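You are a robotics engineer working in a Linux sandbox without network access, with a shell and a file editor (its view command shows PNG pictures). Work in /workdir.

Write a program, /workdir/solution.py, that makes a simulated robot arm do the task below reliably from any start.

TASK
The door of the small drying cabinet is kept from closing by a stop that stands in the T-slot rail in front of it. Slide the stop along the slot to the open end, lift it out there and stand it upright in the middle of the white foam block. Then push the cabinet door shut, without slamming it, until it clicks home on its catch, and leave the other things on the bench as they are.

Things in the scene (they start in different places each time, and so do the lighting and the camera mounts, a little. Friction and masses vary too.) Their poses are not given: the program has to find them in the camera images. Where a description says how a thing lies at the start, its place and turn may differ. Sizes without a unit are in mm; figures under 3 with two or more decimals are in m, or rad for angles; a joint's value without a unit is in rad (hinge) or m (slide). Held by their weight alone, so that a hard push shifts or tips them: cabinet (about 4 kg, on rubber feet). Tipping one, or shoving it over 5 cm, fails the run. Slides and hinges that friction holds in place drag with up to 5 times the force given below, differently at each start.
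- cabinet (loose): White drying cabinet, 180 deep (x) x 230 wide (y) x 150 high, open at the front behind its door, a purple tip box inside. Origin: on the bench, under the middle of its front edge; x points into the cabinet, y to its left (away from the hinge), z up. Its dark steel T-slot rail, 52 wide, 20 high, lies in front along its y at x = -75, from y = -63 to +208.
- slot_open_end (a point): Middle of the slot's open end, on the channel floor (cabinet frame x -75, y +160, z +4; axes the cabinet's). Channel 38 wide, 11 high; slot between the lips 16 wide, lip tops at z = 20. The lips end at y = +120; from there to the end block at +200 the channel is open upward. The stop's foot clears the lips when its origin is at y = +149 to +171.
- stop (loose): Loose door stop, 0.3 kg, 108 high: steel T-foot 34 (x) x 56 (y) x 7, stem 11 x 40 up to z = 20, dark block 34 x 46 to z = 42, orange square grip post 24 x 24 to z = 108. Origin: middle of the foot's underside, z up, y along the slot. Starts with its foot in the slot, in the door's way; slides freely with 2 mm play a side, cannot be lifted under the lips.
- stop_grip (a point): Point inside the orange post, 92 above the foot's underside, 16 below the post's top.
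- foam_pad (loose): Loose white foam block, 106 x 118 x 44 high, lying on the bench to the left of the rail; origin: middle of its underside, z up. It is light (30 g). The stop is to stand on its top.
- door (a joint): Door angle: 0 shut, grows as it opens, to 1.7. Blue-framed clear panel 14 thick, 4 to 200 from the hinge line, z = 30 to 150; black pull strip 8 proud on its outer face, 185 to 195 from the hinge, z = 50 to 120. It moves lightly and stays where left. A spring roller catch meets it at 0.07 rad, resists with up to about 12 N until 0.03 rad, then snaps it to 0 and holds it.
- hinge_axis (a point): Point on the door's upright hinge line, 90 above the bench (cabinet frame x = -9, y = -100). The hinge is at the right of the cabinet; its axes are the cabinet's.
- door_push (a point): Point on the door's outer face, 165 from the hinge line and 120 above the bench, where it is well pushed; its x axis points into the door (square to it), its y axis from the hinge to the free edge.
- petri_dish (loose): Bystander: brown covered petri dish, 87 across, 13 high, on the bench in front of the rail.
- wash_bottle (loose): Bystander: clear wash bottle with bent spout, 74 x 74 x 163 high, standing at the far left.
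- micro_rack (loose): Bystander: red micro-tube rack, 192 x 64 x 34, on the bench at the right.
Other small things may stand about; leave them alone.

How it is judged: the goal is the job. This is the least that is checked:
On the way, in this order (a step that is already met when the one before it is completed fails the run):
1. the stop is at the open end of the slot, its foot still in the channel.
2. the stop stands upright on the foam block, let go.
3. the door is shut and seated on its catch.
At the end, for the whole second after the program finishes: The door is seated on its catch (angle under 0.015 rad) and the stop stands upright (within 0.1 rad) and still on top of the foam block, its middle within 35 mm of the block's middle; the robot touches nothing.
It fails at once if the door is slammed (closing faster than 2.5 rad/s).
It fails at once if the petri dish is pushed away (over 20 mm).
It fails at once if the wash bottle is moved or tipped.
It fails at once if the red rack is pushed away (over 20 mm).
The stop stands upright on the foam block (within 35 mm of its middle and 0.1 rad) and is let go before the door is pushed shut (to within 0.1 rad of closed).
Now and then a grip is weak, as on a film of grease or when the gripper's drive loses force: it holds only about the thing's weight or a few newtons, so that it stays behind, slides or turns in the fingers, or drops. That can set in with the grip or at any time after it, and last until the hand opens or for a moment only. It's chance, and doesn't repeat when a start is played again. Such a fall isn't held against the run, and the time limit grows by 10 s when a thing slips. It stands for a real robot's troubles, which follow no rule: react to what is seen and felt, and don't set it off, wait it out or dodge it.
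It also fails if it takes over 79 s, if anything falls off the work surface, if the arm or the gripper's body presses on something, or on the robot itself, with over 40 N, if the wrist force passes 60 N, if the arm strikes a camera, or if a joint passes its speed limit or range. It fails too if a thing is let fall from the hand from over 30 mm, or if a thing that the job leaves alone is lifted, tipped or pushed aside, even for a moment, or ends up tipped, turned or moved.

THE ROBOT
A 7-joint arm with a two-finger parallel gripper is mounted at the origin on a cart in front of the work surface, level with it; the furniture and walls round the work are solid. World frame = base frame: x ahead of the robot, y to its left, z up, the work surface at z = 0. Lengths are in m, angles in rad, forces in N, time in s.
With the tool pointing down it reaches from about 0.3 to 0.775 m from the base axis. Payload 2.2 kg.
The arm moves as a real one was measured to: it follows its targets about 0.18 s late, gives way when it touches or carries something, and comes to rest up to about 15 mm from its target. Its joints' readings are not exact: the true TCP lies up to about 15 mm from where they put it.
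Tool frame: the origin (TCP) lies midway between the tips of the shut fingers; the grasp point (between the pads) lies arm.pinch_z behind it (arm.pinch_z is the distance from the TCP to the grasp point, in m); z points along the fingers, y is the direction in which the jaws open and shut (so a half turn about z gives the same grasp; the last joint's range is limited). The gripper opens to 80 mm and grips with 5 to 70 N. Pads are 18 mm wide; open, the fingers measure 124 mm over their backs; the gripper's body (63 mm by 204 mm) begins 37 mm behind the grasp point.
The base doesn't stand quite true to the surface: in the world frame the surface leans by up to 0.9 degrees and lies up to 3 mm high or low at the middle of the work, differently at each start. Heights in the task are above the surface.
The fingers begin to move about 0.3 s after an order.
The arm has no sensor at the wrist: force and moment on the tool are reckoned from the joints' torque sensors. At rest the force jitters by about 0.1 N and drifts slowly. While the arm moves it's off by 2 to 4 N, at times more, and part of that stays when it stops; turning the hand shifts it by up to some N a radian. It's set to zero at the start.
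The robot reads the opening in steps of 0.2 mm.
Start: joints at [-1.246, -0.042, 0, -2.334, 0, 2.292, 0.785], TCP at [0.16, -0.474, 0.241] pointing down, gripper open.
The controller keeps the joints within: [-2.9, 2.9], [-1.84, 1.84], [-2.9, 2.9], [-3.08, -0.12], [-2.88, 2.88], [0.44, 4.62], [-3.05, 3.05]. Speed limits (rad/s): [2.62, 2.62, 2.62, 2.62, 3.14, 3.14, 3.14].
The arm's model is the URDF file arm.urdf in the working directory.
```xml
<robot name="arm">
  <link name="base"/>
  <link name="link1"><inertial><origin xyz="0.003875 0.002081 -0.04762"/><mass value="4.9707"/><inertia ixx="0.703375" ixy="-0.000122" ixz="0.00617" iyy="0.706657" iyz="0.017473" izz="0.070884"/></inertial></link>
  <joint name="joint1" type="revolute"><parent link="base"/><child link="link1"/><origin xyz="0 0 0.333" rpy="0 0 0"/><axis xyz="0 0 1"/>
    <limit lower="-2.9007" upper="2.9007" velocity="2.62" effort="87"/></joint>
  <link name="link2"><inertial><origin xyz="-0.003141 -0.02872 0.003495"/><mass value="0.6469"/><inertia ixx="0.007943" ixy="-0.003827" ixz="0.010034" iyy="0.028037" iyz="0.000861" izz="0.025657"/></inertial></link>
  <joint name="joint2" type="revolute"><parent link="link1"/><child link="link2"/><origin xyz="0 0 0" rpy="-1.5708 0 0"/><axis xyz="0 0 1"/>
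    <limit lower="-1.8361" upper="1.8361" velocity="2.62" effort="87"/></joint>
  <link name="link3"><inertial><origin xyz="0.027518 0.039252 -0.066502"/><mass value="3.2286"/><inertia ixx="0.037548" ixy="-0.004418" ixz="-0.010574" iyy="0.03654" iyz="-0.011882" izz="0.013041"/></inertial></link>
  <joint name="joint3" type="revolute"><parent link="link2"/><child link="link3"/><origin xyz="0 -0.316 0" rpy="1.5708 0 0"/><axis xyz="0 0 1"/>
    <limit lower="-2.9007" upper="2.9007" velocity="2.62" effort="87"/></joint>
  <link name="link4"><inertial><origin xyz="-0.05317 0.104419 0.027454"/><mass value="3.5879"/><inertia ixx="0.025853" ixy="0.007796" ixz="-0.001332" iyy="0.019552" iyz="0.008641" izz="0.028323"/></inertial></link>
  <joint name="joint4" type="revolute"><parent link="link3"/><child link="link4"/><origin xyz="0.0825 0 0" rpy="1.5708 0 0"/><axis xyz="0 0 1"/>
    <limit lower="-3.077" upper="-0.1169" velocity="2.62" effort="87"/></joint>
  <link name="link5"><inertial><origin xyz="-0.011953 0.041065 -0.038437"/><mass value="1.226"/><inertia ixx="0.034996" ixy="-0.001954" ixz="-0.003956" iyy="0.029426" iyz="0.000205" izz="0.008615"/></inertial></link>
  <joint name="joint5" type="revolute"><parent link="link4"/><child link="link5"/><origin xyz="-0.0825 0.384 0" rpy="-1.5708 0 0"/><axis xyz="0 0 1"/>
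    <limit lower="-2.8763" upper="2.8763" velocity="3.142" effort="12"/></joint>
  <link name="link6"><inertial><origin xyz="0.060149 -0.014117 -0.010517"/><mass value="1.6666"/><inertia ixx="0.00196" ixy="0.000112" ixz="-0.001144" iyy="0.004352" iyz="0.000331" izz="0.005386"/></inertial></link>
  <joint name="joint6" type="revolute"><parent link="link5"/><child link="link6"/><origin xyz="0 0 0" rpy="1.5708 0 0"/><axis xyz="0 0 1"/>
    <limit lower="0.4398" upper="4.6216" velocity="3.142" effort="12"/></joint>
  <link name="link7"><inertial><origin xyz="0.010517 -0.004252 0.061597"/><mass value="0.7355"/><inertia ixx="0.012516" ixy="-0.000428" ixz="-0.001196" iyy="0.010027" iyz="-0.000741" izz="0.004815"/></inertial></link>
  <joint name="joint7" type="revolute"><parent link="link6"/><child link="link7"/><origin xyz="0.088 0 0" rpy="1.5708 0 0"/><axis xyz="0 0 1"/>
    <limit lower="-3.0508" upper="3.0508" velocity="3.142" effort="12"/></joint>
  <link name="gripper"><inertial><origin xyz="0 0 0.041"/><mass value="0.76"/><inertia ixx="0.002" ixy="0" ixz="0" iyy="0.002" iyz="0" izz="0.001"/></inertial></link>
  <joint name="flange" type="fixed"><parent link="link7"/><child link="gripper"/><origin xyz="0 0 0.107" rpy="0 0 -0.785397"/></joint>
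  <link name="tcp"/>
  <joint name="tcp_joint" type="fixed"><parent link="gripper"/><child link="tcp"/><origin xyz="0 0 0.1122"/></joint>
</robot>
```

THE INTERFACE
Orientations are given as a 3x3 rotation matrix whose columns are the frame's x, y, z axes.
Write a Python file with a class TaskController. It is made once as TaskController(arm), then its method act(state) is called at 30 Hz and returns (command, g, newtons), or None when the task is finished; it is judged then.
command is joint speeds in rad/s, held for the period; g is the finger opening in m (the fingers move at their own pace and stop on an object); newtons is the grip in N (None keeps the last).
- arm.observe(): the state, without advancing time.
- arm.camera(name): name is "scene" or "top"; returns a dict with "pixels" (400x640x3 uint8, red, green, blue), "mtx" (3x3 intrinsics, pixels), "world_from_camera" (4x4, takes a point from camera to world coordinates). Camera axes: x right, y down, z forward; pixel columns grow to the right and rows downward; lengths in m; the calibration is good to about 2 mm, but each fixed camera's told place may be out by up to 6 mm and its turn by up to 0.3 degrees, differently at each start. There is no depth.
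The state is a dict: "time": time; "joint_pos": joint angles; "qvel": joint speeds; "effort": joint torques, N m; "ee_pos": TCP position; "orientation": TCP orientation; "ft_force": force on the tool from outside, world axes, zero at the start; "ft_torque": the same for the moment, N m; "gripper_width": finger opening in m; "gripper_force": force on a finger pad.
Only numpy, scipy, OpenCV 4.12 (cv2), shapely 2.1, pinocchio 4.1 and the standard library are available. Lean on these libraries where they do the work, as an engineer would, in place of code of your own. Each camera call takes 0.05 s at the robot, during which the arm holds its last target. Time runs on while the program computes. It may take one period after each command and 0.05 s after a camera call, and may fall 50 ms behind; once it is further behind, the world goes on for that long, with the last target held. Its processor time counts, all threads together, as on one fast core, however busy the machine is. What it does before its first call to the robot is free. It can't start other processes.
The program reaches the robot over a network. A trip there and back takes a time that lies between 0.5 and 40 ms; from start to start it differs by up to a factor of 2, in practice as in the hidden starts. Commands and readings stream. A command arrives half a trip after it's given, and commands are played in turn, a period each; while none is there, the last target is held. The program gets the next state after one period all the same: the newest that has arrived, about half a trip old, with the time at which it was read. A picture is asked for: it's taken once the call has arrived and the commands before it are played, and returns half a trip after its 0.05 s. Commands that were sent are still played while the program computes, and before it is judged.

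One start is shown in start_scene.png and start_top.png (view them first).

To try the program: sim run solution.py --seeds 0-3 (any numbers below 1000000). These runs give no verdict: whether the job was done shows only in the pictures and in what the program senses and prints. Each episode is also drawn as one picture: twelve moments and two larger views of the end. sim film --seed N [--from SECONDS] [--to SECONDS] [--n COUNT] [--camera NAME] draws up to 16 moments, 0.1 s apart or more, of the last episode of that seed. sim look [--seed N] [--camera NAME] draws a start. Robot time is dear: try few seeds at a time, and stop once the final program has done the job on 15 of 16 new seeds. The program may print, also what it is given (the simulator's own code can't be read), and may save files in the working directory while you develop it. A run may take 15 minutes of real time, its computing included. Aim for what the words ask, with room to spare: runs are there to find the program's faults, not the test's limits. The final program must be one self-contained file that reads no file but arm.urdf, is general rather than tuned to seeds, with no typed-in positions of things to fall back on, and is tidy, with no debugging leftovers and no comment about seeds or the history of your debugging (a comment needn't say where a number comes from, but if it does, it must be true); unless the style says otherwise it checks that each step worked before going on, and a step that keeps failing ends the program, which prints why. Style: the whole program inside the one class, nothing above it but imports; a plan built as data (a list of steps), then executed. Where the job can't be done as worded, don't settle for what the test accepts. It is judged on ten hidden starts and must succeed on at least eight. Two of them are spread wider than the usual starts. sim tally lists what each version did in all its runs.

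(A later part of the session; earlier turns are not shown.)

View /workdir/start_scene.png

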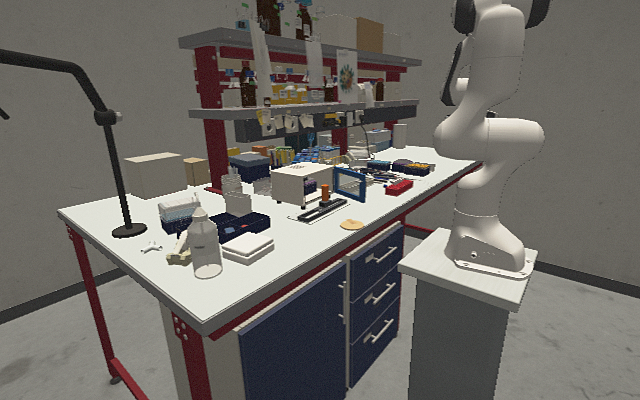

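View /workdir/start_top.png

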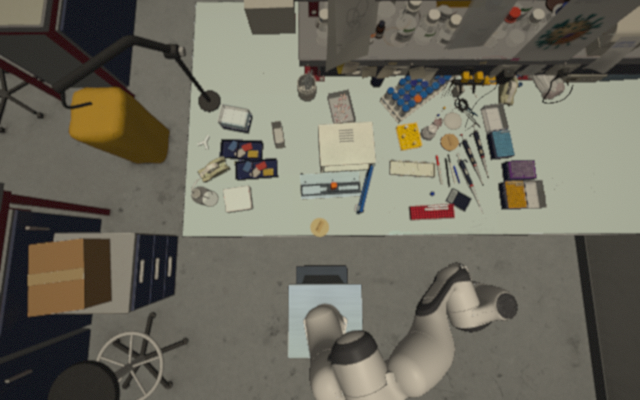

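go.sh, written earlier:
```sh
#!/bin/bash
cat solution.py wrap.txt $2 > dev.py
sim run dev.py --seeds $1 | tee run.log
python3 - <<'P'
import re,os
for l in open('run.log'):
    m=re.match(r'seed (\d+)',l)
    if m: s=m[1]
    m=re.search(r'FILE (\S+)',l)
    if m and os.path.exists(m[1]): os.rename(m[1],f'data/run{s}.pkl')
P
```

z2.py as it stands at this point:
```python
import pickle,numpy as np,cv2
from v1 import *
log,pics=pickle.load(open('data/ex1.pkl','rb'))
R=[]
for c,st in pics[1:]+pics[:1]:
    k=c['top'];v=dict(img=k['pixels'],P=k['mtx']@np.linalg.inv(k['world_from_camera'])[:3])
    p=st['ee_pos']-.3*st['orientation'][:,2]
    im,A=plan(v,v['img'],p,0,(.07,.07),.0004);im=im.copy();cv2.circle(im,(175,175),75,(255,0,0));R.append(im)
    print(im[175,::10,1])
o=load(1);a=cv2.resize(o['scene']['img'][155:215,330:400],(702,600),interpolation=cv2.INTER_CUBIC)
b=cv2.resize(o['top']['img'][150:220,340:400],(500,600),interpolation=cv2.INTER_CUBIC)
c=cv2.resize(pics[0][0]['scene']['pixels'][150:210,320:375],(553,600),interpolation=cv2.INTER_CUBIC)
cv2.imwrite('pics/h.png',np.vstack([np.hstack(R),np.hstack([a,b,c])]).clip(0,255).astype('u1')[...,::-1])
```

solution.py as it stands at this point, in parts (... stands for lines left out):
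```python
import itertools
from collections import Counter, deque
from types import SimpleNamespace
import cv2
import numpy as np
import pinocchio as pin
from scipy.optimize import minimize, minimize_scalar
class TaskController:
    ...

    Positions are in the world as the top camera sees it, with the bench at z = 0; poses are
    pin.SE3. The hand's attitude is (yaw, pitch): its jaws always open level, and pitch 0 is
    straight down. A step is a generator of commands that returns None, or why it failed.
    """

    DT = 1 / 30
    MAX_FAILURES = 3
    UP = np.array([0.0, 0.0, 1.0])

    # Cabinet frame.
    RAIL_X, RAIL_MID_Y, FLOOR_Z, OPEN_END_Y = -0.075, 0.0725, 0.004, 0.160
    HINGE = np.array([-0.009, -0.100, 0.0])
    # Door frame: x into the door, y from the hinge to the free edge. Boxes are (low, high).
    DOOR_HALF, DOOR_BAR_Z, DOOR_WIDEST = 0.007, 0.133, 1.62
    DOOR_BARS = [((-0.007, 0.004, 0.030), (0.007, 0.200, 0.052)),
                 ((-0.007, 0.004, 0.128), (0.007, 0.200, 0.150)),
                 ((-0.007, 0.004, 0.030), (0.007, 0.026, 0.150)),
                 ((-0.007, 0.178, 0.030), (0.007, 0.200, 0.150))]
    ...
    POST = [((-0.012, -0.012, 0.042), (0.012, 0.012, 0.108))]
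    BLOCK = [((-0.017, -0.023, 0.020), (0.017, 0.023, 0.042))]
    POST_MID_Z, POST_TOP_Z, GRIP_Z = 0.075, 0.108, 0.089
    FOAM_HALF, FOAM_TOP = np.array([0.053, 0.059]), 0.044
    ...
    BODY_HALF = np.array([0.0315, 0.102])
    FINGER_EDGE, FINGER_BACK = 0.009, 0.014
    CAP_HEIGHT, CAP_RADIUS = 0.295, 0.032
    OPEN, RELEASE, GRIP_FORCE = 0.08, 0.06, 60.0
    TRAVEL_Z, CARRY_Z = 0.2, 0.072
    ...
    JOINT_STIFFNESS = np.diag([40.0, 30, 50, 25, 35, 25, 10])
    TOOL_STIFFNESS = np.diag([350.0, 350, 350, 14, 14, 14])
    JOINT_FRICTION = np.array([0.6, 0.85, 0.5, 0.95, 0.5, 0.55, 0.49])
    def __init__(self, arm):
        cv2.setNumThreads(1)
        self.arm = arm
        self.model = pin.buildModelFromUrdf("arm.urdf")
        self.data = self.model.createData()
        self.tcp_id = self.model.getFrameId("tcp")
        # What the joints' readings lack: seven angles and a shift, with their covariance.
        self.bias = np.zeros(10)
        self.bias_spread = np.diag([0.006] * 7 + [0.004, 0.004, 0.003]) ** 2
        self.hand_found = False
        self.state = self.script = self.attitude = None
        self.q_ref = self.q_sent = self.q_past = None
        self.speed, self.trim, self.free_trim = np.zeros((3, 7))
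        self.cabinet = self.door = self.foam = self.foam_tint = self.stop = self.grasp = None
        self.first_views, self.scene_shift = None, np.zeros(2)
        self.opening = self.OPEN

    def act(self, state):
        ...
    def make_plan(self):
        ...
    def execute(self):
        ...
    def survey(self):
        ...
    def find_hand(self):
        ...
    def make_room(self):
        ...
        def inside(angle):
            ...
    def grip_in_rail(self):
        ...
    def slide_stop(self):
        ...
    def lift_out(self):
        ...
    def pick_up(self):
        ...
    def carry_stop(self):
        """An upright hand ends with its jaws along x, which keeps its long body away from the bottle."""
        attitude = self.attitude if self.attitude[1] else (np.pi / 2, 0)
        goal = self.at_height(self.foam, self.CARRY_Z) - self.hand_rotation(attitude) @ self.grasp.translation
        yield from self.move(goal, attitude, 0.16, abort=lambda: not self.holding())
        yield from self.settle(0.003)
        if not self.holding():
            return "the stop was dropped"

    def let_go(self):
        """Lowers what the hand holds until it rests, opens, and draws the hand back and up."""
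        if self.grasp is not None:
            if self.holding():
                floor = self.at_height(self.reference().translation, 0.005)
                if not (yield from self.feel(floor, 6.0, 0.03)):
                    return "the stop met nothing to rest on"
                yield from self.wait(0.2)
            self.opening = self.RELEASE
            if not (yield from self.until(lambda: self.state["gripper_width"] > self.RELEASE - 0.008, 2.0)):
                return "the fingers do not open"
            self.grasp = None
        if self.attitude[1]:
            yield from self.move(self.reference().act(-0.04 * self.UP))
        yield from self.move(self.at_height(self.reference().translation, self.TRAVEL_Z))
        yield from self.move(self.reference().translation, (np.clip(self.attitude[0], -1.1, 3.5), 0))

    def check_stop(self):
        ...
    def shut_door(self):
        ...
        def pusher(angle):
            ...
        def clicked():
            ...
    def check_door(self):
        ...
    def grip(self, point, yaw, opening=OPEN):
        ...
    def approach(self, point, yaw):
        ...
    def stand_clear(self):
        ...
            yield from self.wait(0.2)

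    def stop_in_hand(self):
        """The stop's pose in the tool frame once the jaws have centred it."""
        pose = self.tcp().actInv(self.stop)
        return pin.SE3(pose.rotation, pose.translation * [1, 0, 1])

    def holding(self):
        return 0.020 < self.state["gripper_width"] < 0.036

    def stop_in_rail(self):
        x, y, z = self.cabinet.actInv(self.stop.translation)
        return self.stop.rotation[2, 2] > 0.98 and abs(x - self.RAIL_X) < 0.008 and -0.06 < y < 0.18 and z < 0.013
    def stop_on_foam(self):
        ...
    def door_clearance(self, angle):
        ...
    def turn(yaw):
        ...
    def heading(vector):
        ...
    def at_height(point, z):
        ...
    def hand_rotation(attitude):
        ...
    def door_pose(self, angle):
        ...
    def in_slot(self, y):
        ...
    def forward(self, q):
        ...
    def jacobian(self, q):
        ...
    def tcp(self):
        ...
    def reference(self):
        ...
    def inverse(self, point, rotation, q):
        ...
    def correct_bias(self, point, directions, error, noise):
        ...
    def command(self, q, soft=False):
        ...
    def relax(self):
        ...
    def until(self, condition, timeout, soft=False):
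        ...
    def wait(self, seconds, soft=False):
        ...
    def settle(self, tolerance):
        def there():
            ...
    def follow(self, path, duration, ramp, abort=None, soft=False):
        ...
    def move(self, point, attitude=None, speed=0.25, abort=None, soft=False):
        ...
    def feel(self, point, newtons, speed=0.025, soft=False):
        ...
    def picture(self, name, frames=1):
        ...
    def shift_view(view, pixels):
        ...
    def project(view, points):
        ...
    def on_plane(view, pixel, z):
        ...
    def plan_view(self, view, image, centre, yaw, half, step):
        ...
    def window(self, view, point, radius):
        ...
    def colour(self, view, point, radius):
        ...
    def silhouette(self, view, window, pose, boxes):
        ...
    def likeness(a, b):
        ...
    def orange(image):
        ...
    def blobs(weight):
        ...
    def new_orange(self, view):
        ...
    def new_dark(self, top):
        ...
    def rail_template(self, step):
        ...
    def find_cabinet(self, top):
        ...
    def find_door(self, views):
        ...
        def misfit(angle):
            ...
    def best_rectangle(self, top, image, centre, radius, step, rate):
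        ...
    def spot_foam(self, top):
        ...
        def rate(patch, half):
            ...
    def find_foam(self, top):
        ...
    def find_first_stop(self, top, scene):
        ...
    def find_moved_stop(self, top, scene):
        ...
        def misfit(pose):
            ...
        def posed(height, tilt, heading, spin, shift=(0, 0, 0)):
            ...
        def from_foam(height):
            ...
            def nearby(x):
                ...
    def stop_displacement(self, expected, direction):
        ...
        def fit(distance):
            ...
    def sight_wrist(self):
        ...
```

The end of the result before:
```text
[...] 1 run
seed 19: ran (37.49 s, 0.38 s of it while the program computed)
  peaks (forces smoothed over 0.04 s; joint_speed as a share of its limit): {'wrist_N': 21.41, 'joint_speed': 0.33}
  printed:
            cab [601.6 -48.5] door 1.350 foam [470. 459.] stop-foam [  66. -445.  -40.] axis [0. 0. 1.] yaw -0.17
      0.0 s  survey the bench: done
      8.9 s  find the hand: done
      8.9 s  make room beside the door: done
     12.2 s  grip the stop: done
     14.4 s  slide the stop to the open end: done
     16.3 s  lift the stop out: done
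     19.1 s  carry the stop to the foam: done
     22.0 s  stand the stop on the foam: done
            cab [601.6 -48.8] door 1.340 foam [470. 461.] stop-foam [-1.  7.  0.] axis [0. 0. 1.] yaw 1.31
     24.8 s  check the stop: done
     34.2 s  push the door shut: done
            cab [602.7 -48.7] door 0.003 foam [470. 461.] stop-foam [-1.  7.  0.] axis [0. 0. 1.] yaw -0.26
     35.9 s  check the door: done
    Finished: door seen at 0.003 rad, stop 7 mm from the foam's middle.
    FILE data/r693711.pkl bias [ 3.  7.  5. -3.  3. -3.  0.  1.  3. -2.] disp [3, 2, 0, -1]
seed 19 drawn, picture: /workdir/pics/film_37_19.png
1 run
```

```bash
cd /workdir; python3 - <<'E'
s=open('solution.py').read()
def rep(a,b):
    global s
    assert s.count(a)==1,a
    s=s.replace(a,b)
rep("self.attitude if self.attitude[1] else","self.attitude if self.tilted() else")
rep("        if self.attitude[1]:\n","        if self.tilted():\n")
rep("    def holding(self):","""    def tilted(self):
        return abs(self.attitude[1]) > 0.05

    def holding(self):""")
rep("MAX_FAILURES = 3","MAX_FAILURES = 4")
rep("""        self.hand_found = False
        self.state = self.script = self.attitude = None
""","""        self.hand_found = False
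        self.state = self.script = self.attitude = None
        # Joints: the reference, the target sent, the last references; trim is the integrated error.
""")
open('solution.py','w').write(s)
E
sim run solution.py --seeds 1000-1007 | tee f1.log | grep -v ": done$"
```

```text
seed 1000: ran (40.72 s, 0.33 s of it while the program computed)
  peaks (forces smoothed over 0.04 s; joint_speed as a share of its limit): {'wrist_N': 20.64, 'joint_speed': 0.44}
  printed:
    Finished: door seen at 0.007 rad, stop 7 mm from the foam's middle.
seed 1001: ran (40.72 s, 0.36 s of it while the program computed)
  peaks (forces smoothed over 0.04 s; joint_speed as a share of its limit): {'wrist_N': 19.76, 'joint_speed': 0.37}
  printed:
    Finished: door seen at -0.003 rad, stop 6 mm from the foam's middle.
seed 1002: ran (41.78 s, 0.35 s of it while the program computed)
  peaks (forces smoothed over 0.04 s; joint_speed as a share of its limit): {'wrist_N': 20.71, 'joint_speed': 0.49}
  printed:
    Finished: door seen at -0.011 rad, stop 7 mm from the foam's middle.
seed 1003: ran (40.58 s, 0.33 s of it while the program computed)
  peaks (forces smoothed over 0.04 s; joint_speed as a share of its limit): {'wrist_N': 24.9, 'joint_speed': 0.43}
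  printed:
    Finished: door seen at 0.001 rad, stop 6 mm from the foam's middle.
seed 1004: ran (35.91 s, 0.37 s of it while the program computed)
  peaks (forces smoothed over 0.04 s; joint_speed as a share of its limit): {'wrist_N': 23.53, 'joint_speed': 0.34}
  printed:
    Finished: door seen at -0.000 rad, stop 5 mm from the foam's middle.
seed 1005: ran (37.36 s, 0.35 s of it while the program computed)
  peaks (forces smoothed over 0.04 s; joint_speed as a share of its limit): {'wrist_N': 22.44, 'joint_speed': 0.36}
  printed:
    Finished: door seen at 0.002 rad, stop 4 mm from the foam's middle.
seed 1006: ran (36.48 s, 0.38 s of it while the program computed)
  peaks (forces smoothed over 0.04 s; joint_speed as a share of its limit): {'wrist_N': 17.71, 'joint_speed': 0.33}
  printed:
    Finished: door seen at 0.002 rad, stop 7 mm from the foam's middle.
seed 1007: ran (37.21 s, 0.33 s of it while the program computed)
  peaks (forces smoothed over 0.04 s; joint_speed as a share of its limit): {'wrist_N': 22.97, 'joint_speed': 0.32}
  printed:
    Finished: door seen at 0.000 rad, stop 10 mm from the foam's middle.
seed 1000 drawn, picture: /workdir/pics/film_45_1000.png
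seed 1001 drawn, picture: /workdir/pics/film_45_1001.png
seed 1002 drawn, picture: /workdir/pics/film_45_1002.png
seed 1003 drawn, picture: /workdir/pics/film_45_1003.png
seed 1004 drawn, picture: /workdir/pics/film_45_1004.png
seed 1005 drawn, picture: /workdir/pics/film_45_1005.png
seed 1006 drawn, picture: /workdir/pics/film_45_1006.png
seed 1007 drawn, picture: /workdir/pics/film_45_1007.png
8 run
```

```bash
cd /workdir; sim run solution.py --seeds 1008-1015 | tee f2.log | grep -v ": done$" | grep -v "drawn\|printed:"; python3 - <<'E'
import cv2,glob,numpy as np
T=[]
for s in range(1000,1016):
    a=cv2.imread(sorted(glob.glob(f'pics/film_*_{s}.png'))[-1])
    t=np.vstack([cv2.resize(a[800:960,140:480],(476,224)),cv2.resize(a[850:1015,730:1030],(476,262))]);cv2.putText(t,str(s),(4,16),0,.6,(0,0,255),2);T.append(t)
cv2.imwrite('pics/h.png',np.vstack([np.hstack(T[i:i+4]) for i in range(0,16,4)]))
E
```

View /workdir/pics/h.png

```text
seed 1008: ran (40.78 s, 0.36 s of it while the program computed)
  peaks (forces smoothed over 0.04 s; joint_speed as a share of its limit): {'wrist_N': 26.36, 'joint_speed': 0.41}
    Finished: door seen at 0.001 rad, stop 7 mm from the foam's middle.
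seed 1009: ran (39.49 s, 0.37 s of it while the program computed)
  peaks (forces smoothed over 0.04 s; joint_speed as a share of its limit): {'wrist_N': 21.14, 'joint_speed': 0.31}
    Finished: door seen at 0.001 rad, stop 7 mm from the foam's middle.
seed 1010: ran (41.24 s, 0.32 s of it while the program computed)
  peaks (forces smoothed over 0.04 s; joint_speed as a share of its limit): {'wrist_N': 23.4, 'joint_speed': 0.4}
    Finished: door seen at 0.001 rad, stop 11 mm from the foam's middle.
seed 1011: ran (37.73 s, 0.35 s of it while the program computed)
  peaks (forces smoothed over 0.04 s; joint_speed as a share of its limit): {'wrist_N': 21.25, 'joint_speed': 0.39}
    Finished: door seen at 0.001 rad, stop 3 mm from the foam's middle.
seed 1012: ran (36.73 s, 0.32 s of it while the program computed)
  peaks (forces smoothed over 0.04 s; joint_speed as a share of its limit): {'wrist_N': 18.87, 'joint_speed': 0.33}
    Finished: door seen at -0.009 rad, stop 6 mm from the foam's middle.
seed 1013: ran (41.93 s, 0.31 s of it while the program computed)
  peaks (forces smoothed over 0.04 s; joint_speed as a share of its limit): {'wrist_N': 20.25, 'joint_speed': 0.4}
    Finished: door seen at -0.002 rad, stop 9 mm from the foam's middle.
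seed 1014: ran (42.59 s, 0.33 s of it while the program computed)
  peaks (forces smoothed over 0.04 s; joint_speed as a share of its limit): {'wrist_N': 17.1, 'joint_speed': 0.41}
    Finished: door seen at 0.005 rad, stop 5 mm from the foam's middle.
seed 1015: ran (40.92 s, 0.36 s of it while the program computed)
  peaks (forces smoothed over 0.04 s; joint_speed as a share of its limit): {'wrist_N': 24.54, 'joint_speed': 0.39}
    Finished: door seen at 0.003 rad, stop 8 mm from the foam's middle.
8 run
```

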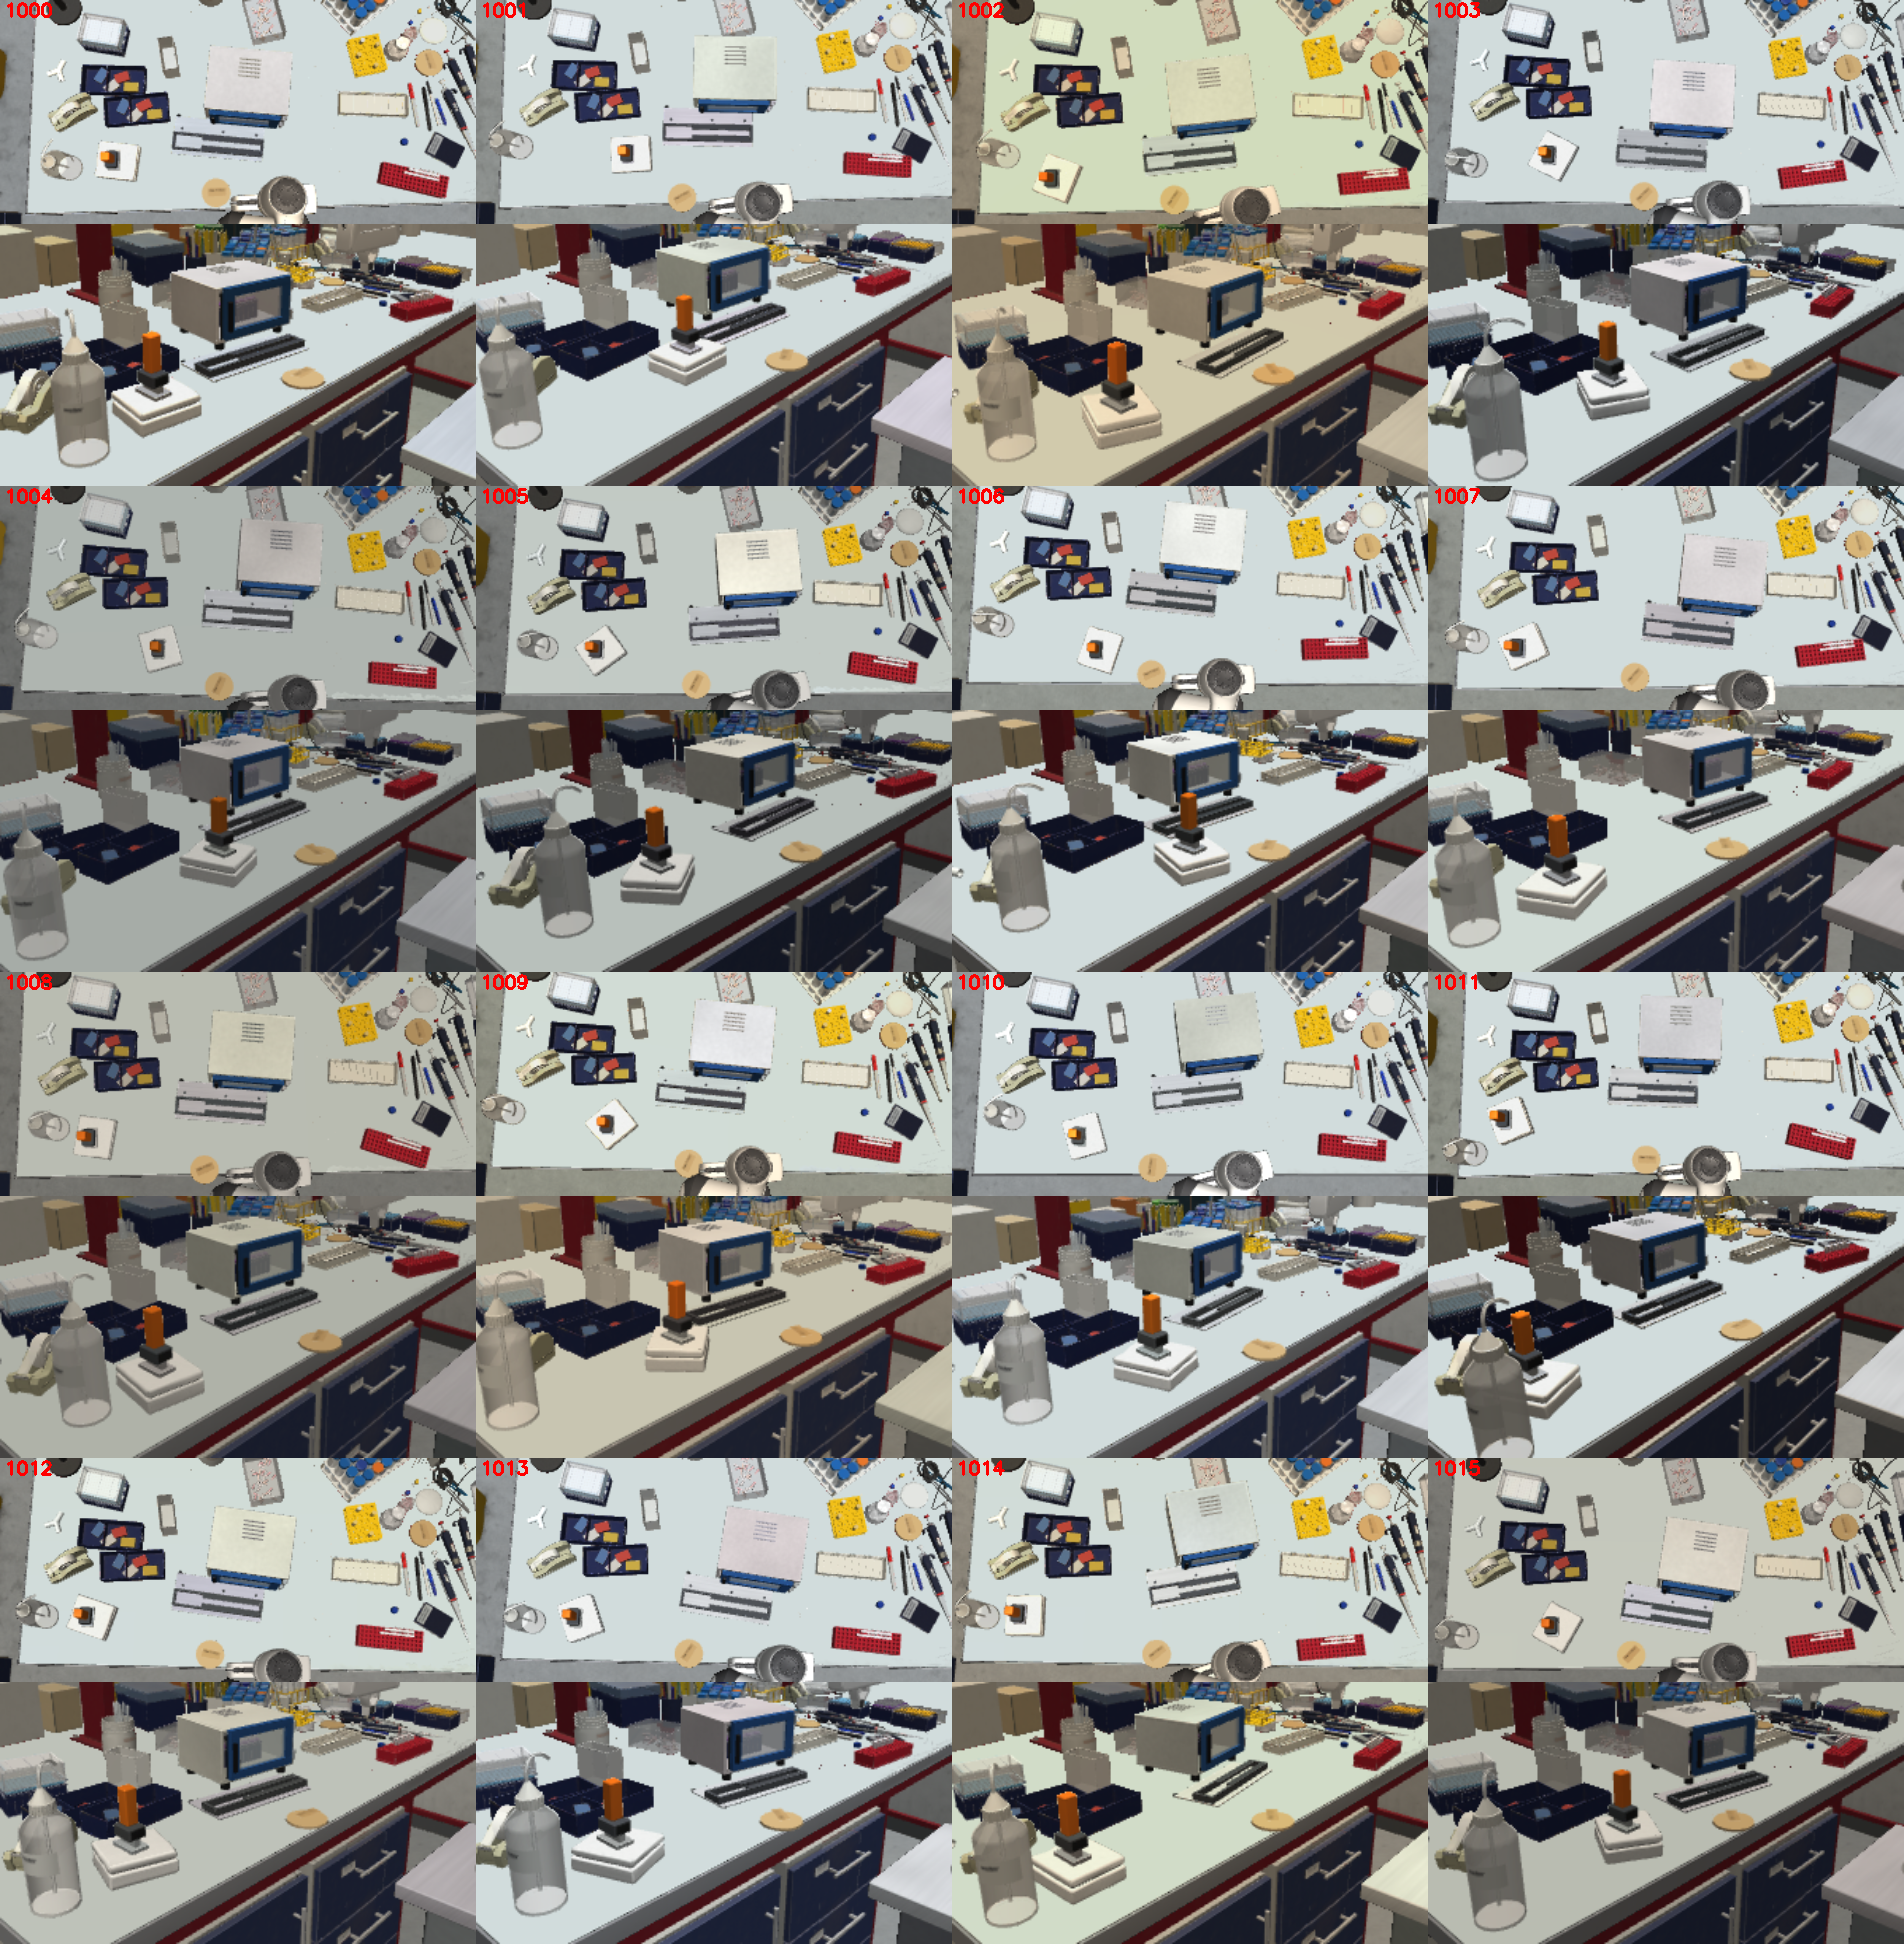

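```bash
cd /workdir; python3 - <<'E'
import subprocess,re,cv2,numpy as np
T=[]
log=open('f1.log').read()+open('f2.log').read()
for s,t in re.findall(r'seed (\d+): ran \(([\d.]+)',log):
    o=subprocess.run(f'sim film --seed {s} --from 0 --to {float(t)-.1} --n 2 --camera top',shell=True,capture_output=True,text=True).stdout
    a=cv2.imread(o.split()[-1]);h,w=a.shape[:2];A,B=a[:450,:600],(a[:450,600:1200] if w>=1200 else a[450:900,:600])
    d=cv2.absdiff(A,B).max(2);v=(A*.45).astype('u1');v[d>25]=(0,0,255);v=cv2.resize(v[110:290,140:480],(476,252));cv2.putText(v,s,(4,16),0,.6,(0,255,0),2);T.append(v)
cv2.imwrite('pics/h.png',np.vstack([np.hstack(T[i:i+4]) for i in range(0,16,4)]))
print('widened',sum(float(b)>float(a) for a,b in re.findall(r'([\d.]+) s  find the hand: done\s+([\d.]+) s  make room',log)))
E
sim tally | tail -30; mkdir -p dev; mv cap.py cap.log col.py dbg.py dev.py ex1.py h?.txt idn.py kin* lg.py off*.py ov.py pl.py pv.py rk.py v0.py v1.py v_first.py wrap.txt z.py z2.py go.sh run.log f?.log data dev/; rm -rf __pycache__; ls; grep -n -i "seed\|debug\|pickle" solution.py
```

View /workdir/pics/h.png

```text
widened 10
versions 1-3: 21 runs
version 4, dev.py: 2 runs, on seeds 15-16; peak wrist force 20 N, highest fall 0 mm, largest shift of a thing to be left alone 1 mm
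version 5, dev.py: 1 runs, on seeds 0; peak wrist force 26 N, highest fall 0 mm, largest shift of a thing to be left alone 0 mm
version 6, dev.py: 2 runs, on seeds 4-5; peak wrist force 22 N, highest fall 0 mm, largest shift of a thing to be left alone 1 mm
version 7, dev.py: 1 runs, on seeds 1; peak wrist force 21 N, highest fall 0 mm, largest shift of a thing to be left alone 0 mm
version 8, dev.py: 1 runs, on seeds 2; peak wrist force 22 N, highest fall 56 mm, largest shift of a thing to be left alone 0 mm
version 9, dev.py: 1 runs, on seeds 3; peak wrist force 19 N, highest fall 14 mm, largest shift of a thing to be left alone 0 mm
version 10, dev.py: 2 runs, on seeds 6-7; peak wrist force 60 N, highest fall 19 mm, largest shift of a thing to be left alone 0 mm
version 11, dev.py: 2 runs, on seeds 6-7; peak wrist force 22 N, highest fall 14 mm, largest shift of a thing to be left alone 0 mm
version 12, dev.py: 1 runs, on seeds 8; peak wrist force 21 N, highest fall 0 mm, largest shift of a thing to be left alone 0 mm
version 13, dev.py: 1 runs, on seeds 9; peak wrist force 23 N, highest fall 29 mm, largest shift of a thing to be left alone 1 mm
version 14, dev.py: 2 runs, on seeds 10,19; peak wrist force 21 N, highest fall 0 mm, largest shift of a thing to be left alone 1 mm
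version 15, solution.py as it stands: 16 runs, on seeds 1000-1015; peak wrist force 26 N, highest fall 0 mm, largest shift of a thing to be left alone 1 mm
arm.urdf
dev
pics
solution.py
start_scene.png
start_top.png
```

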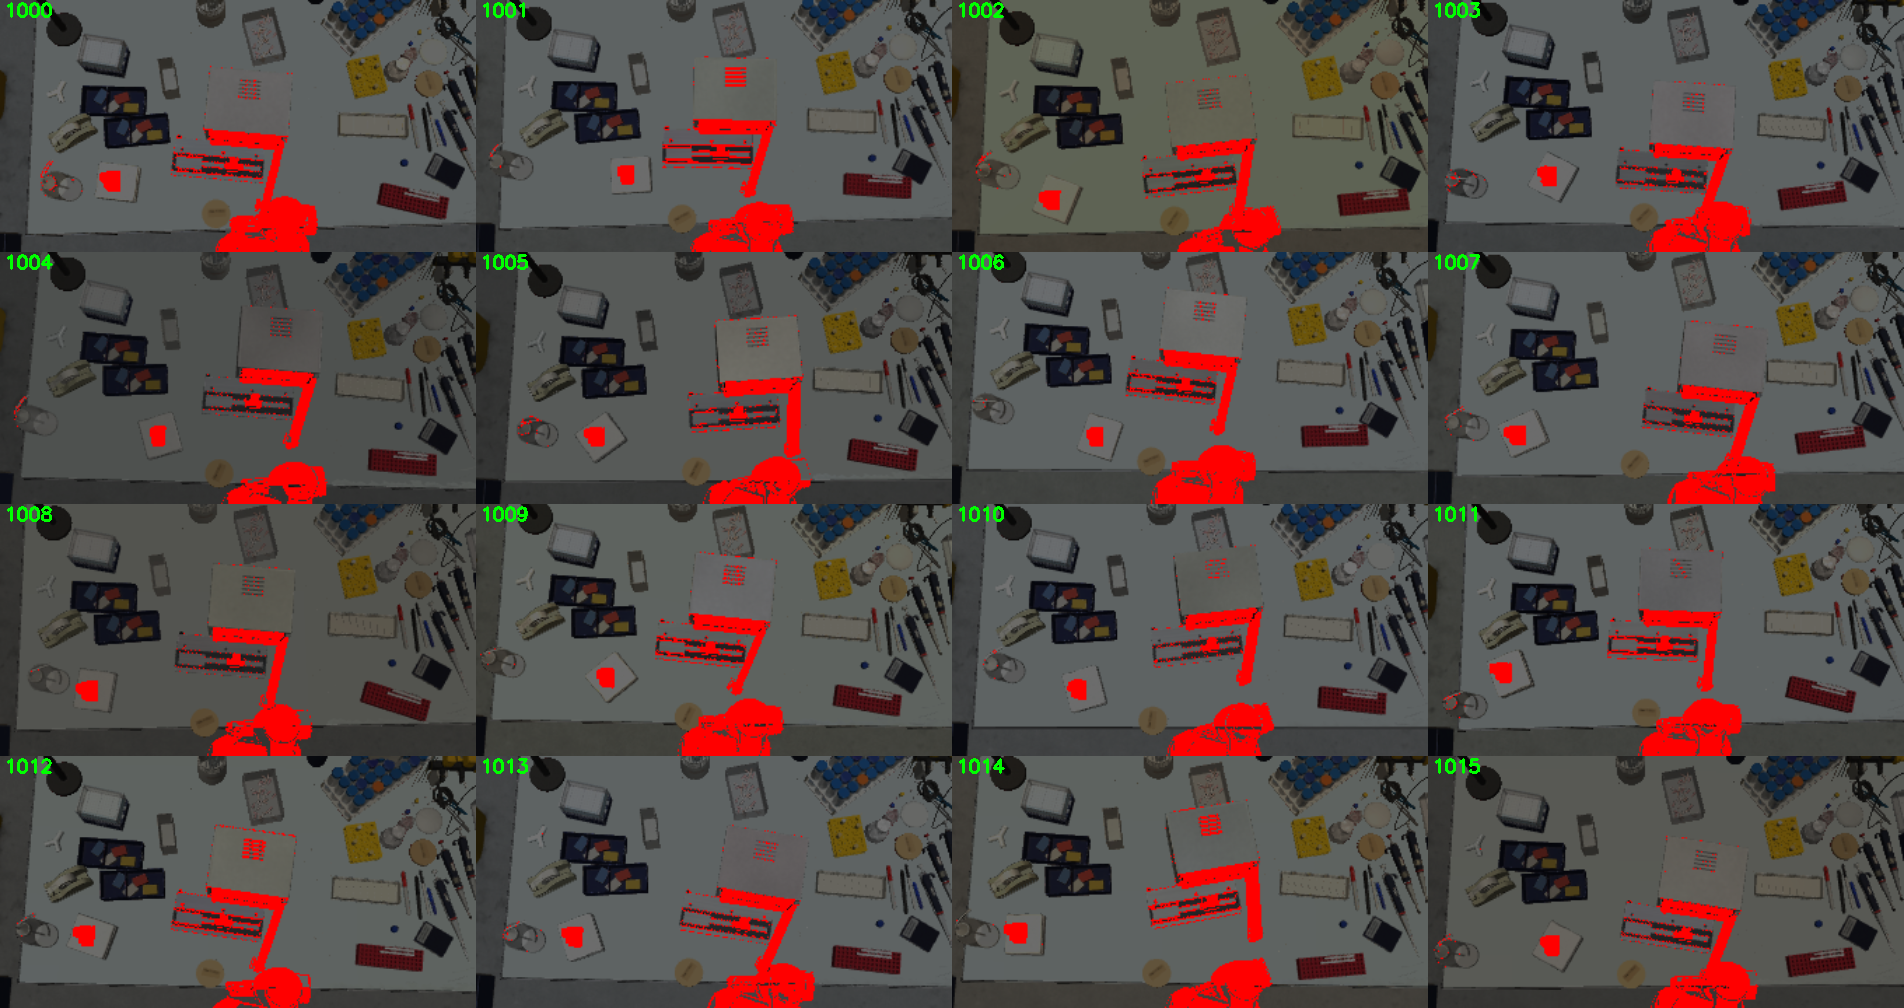

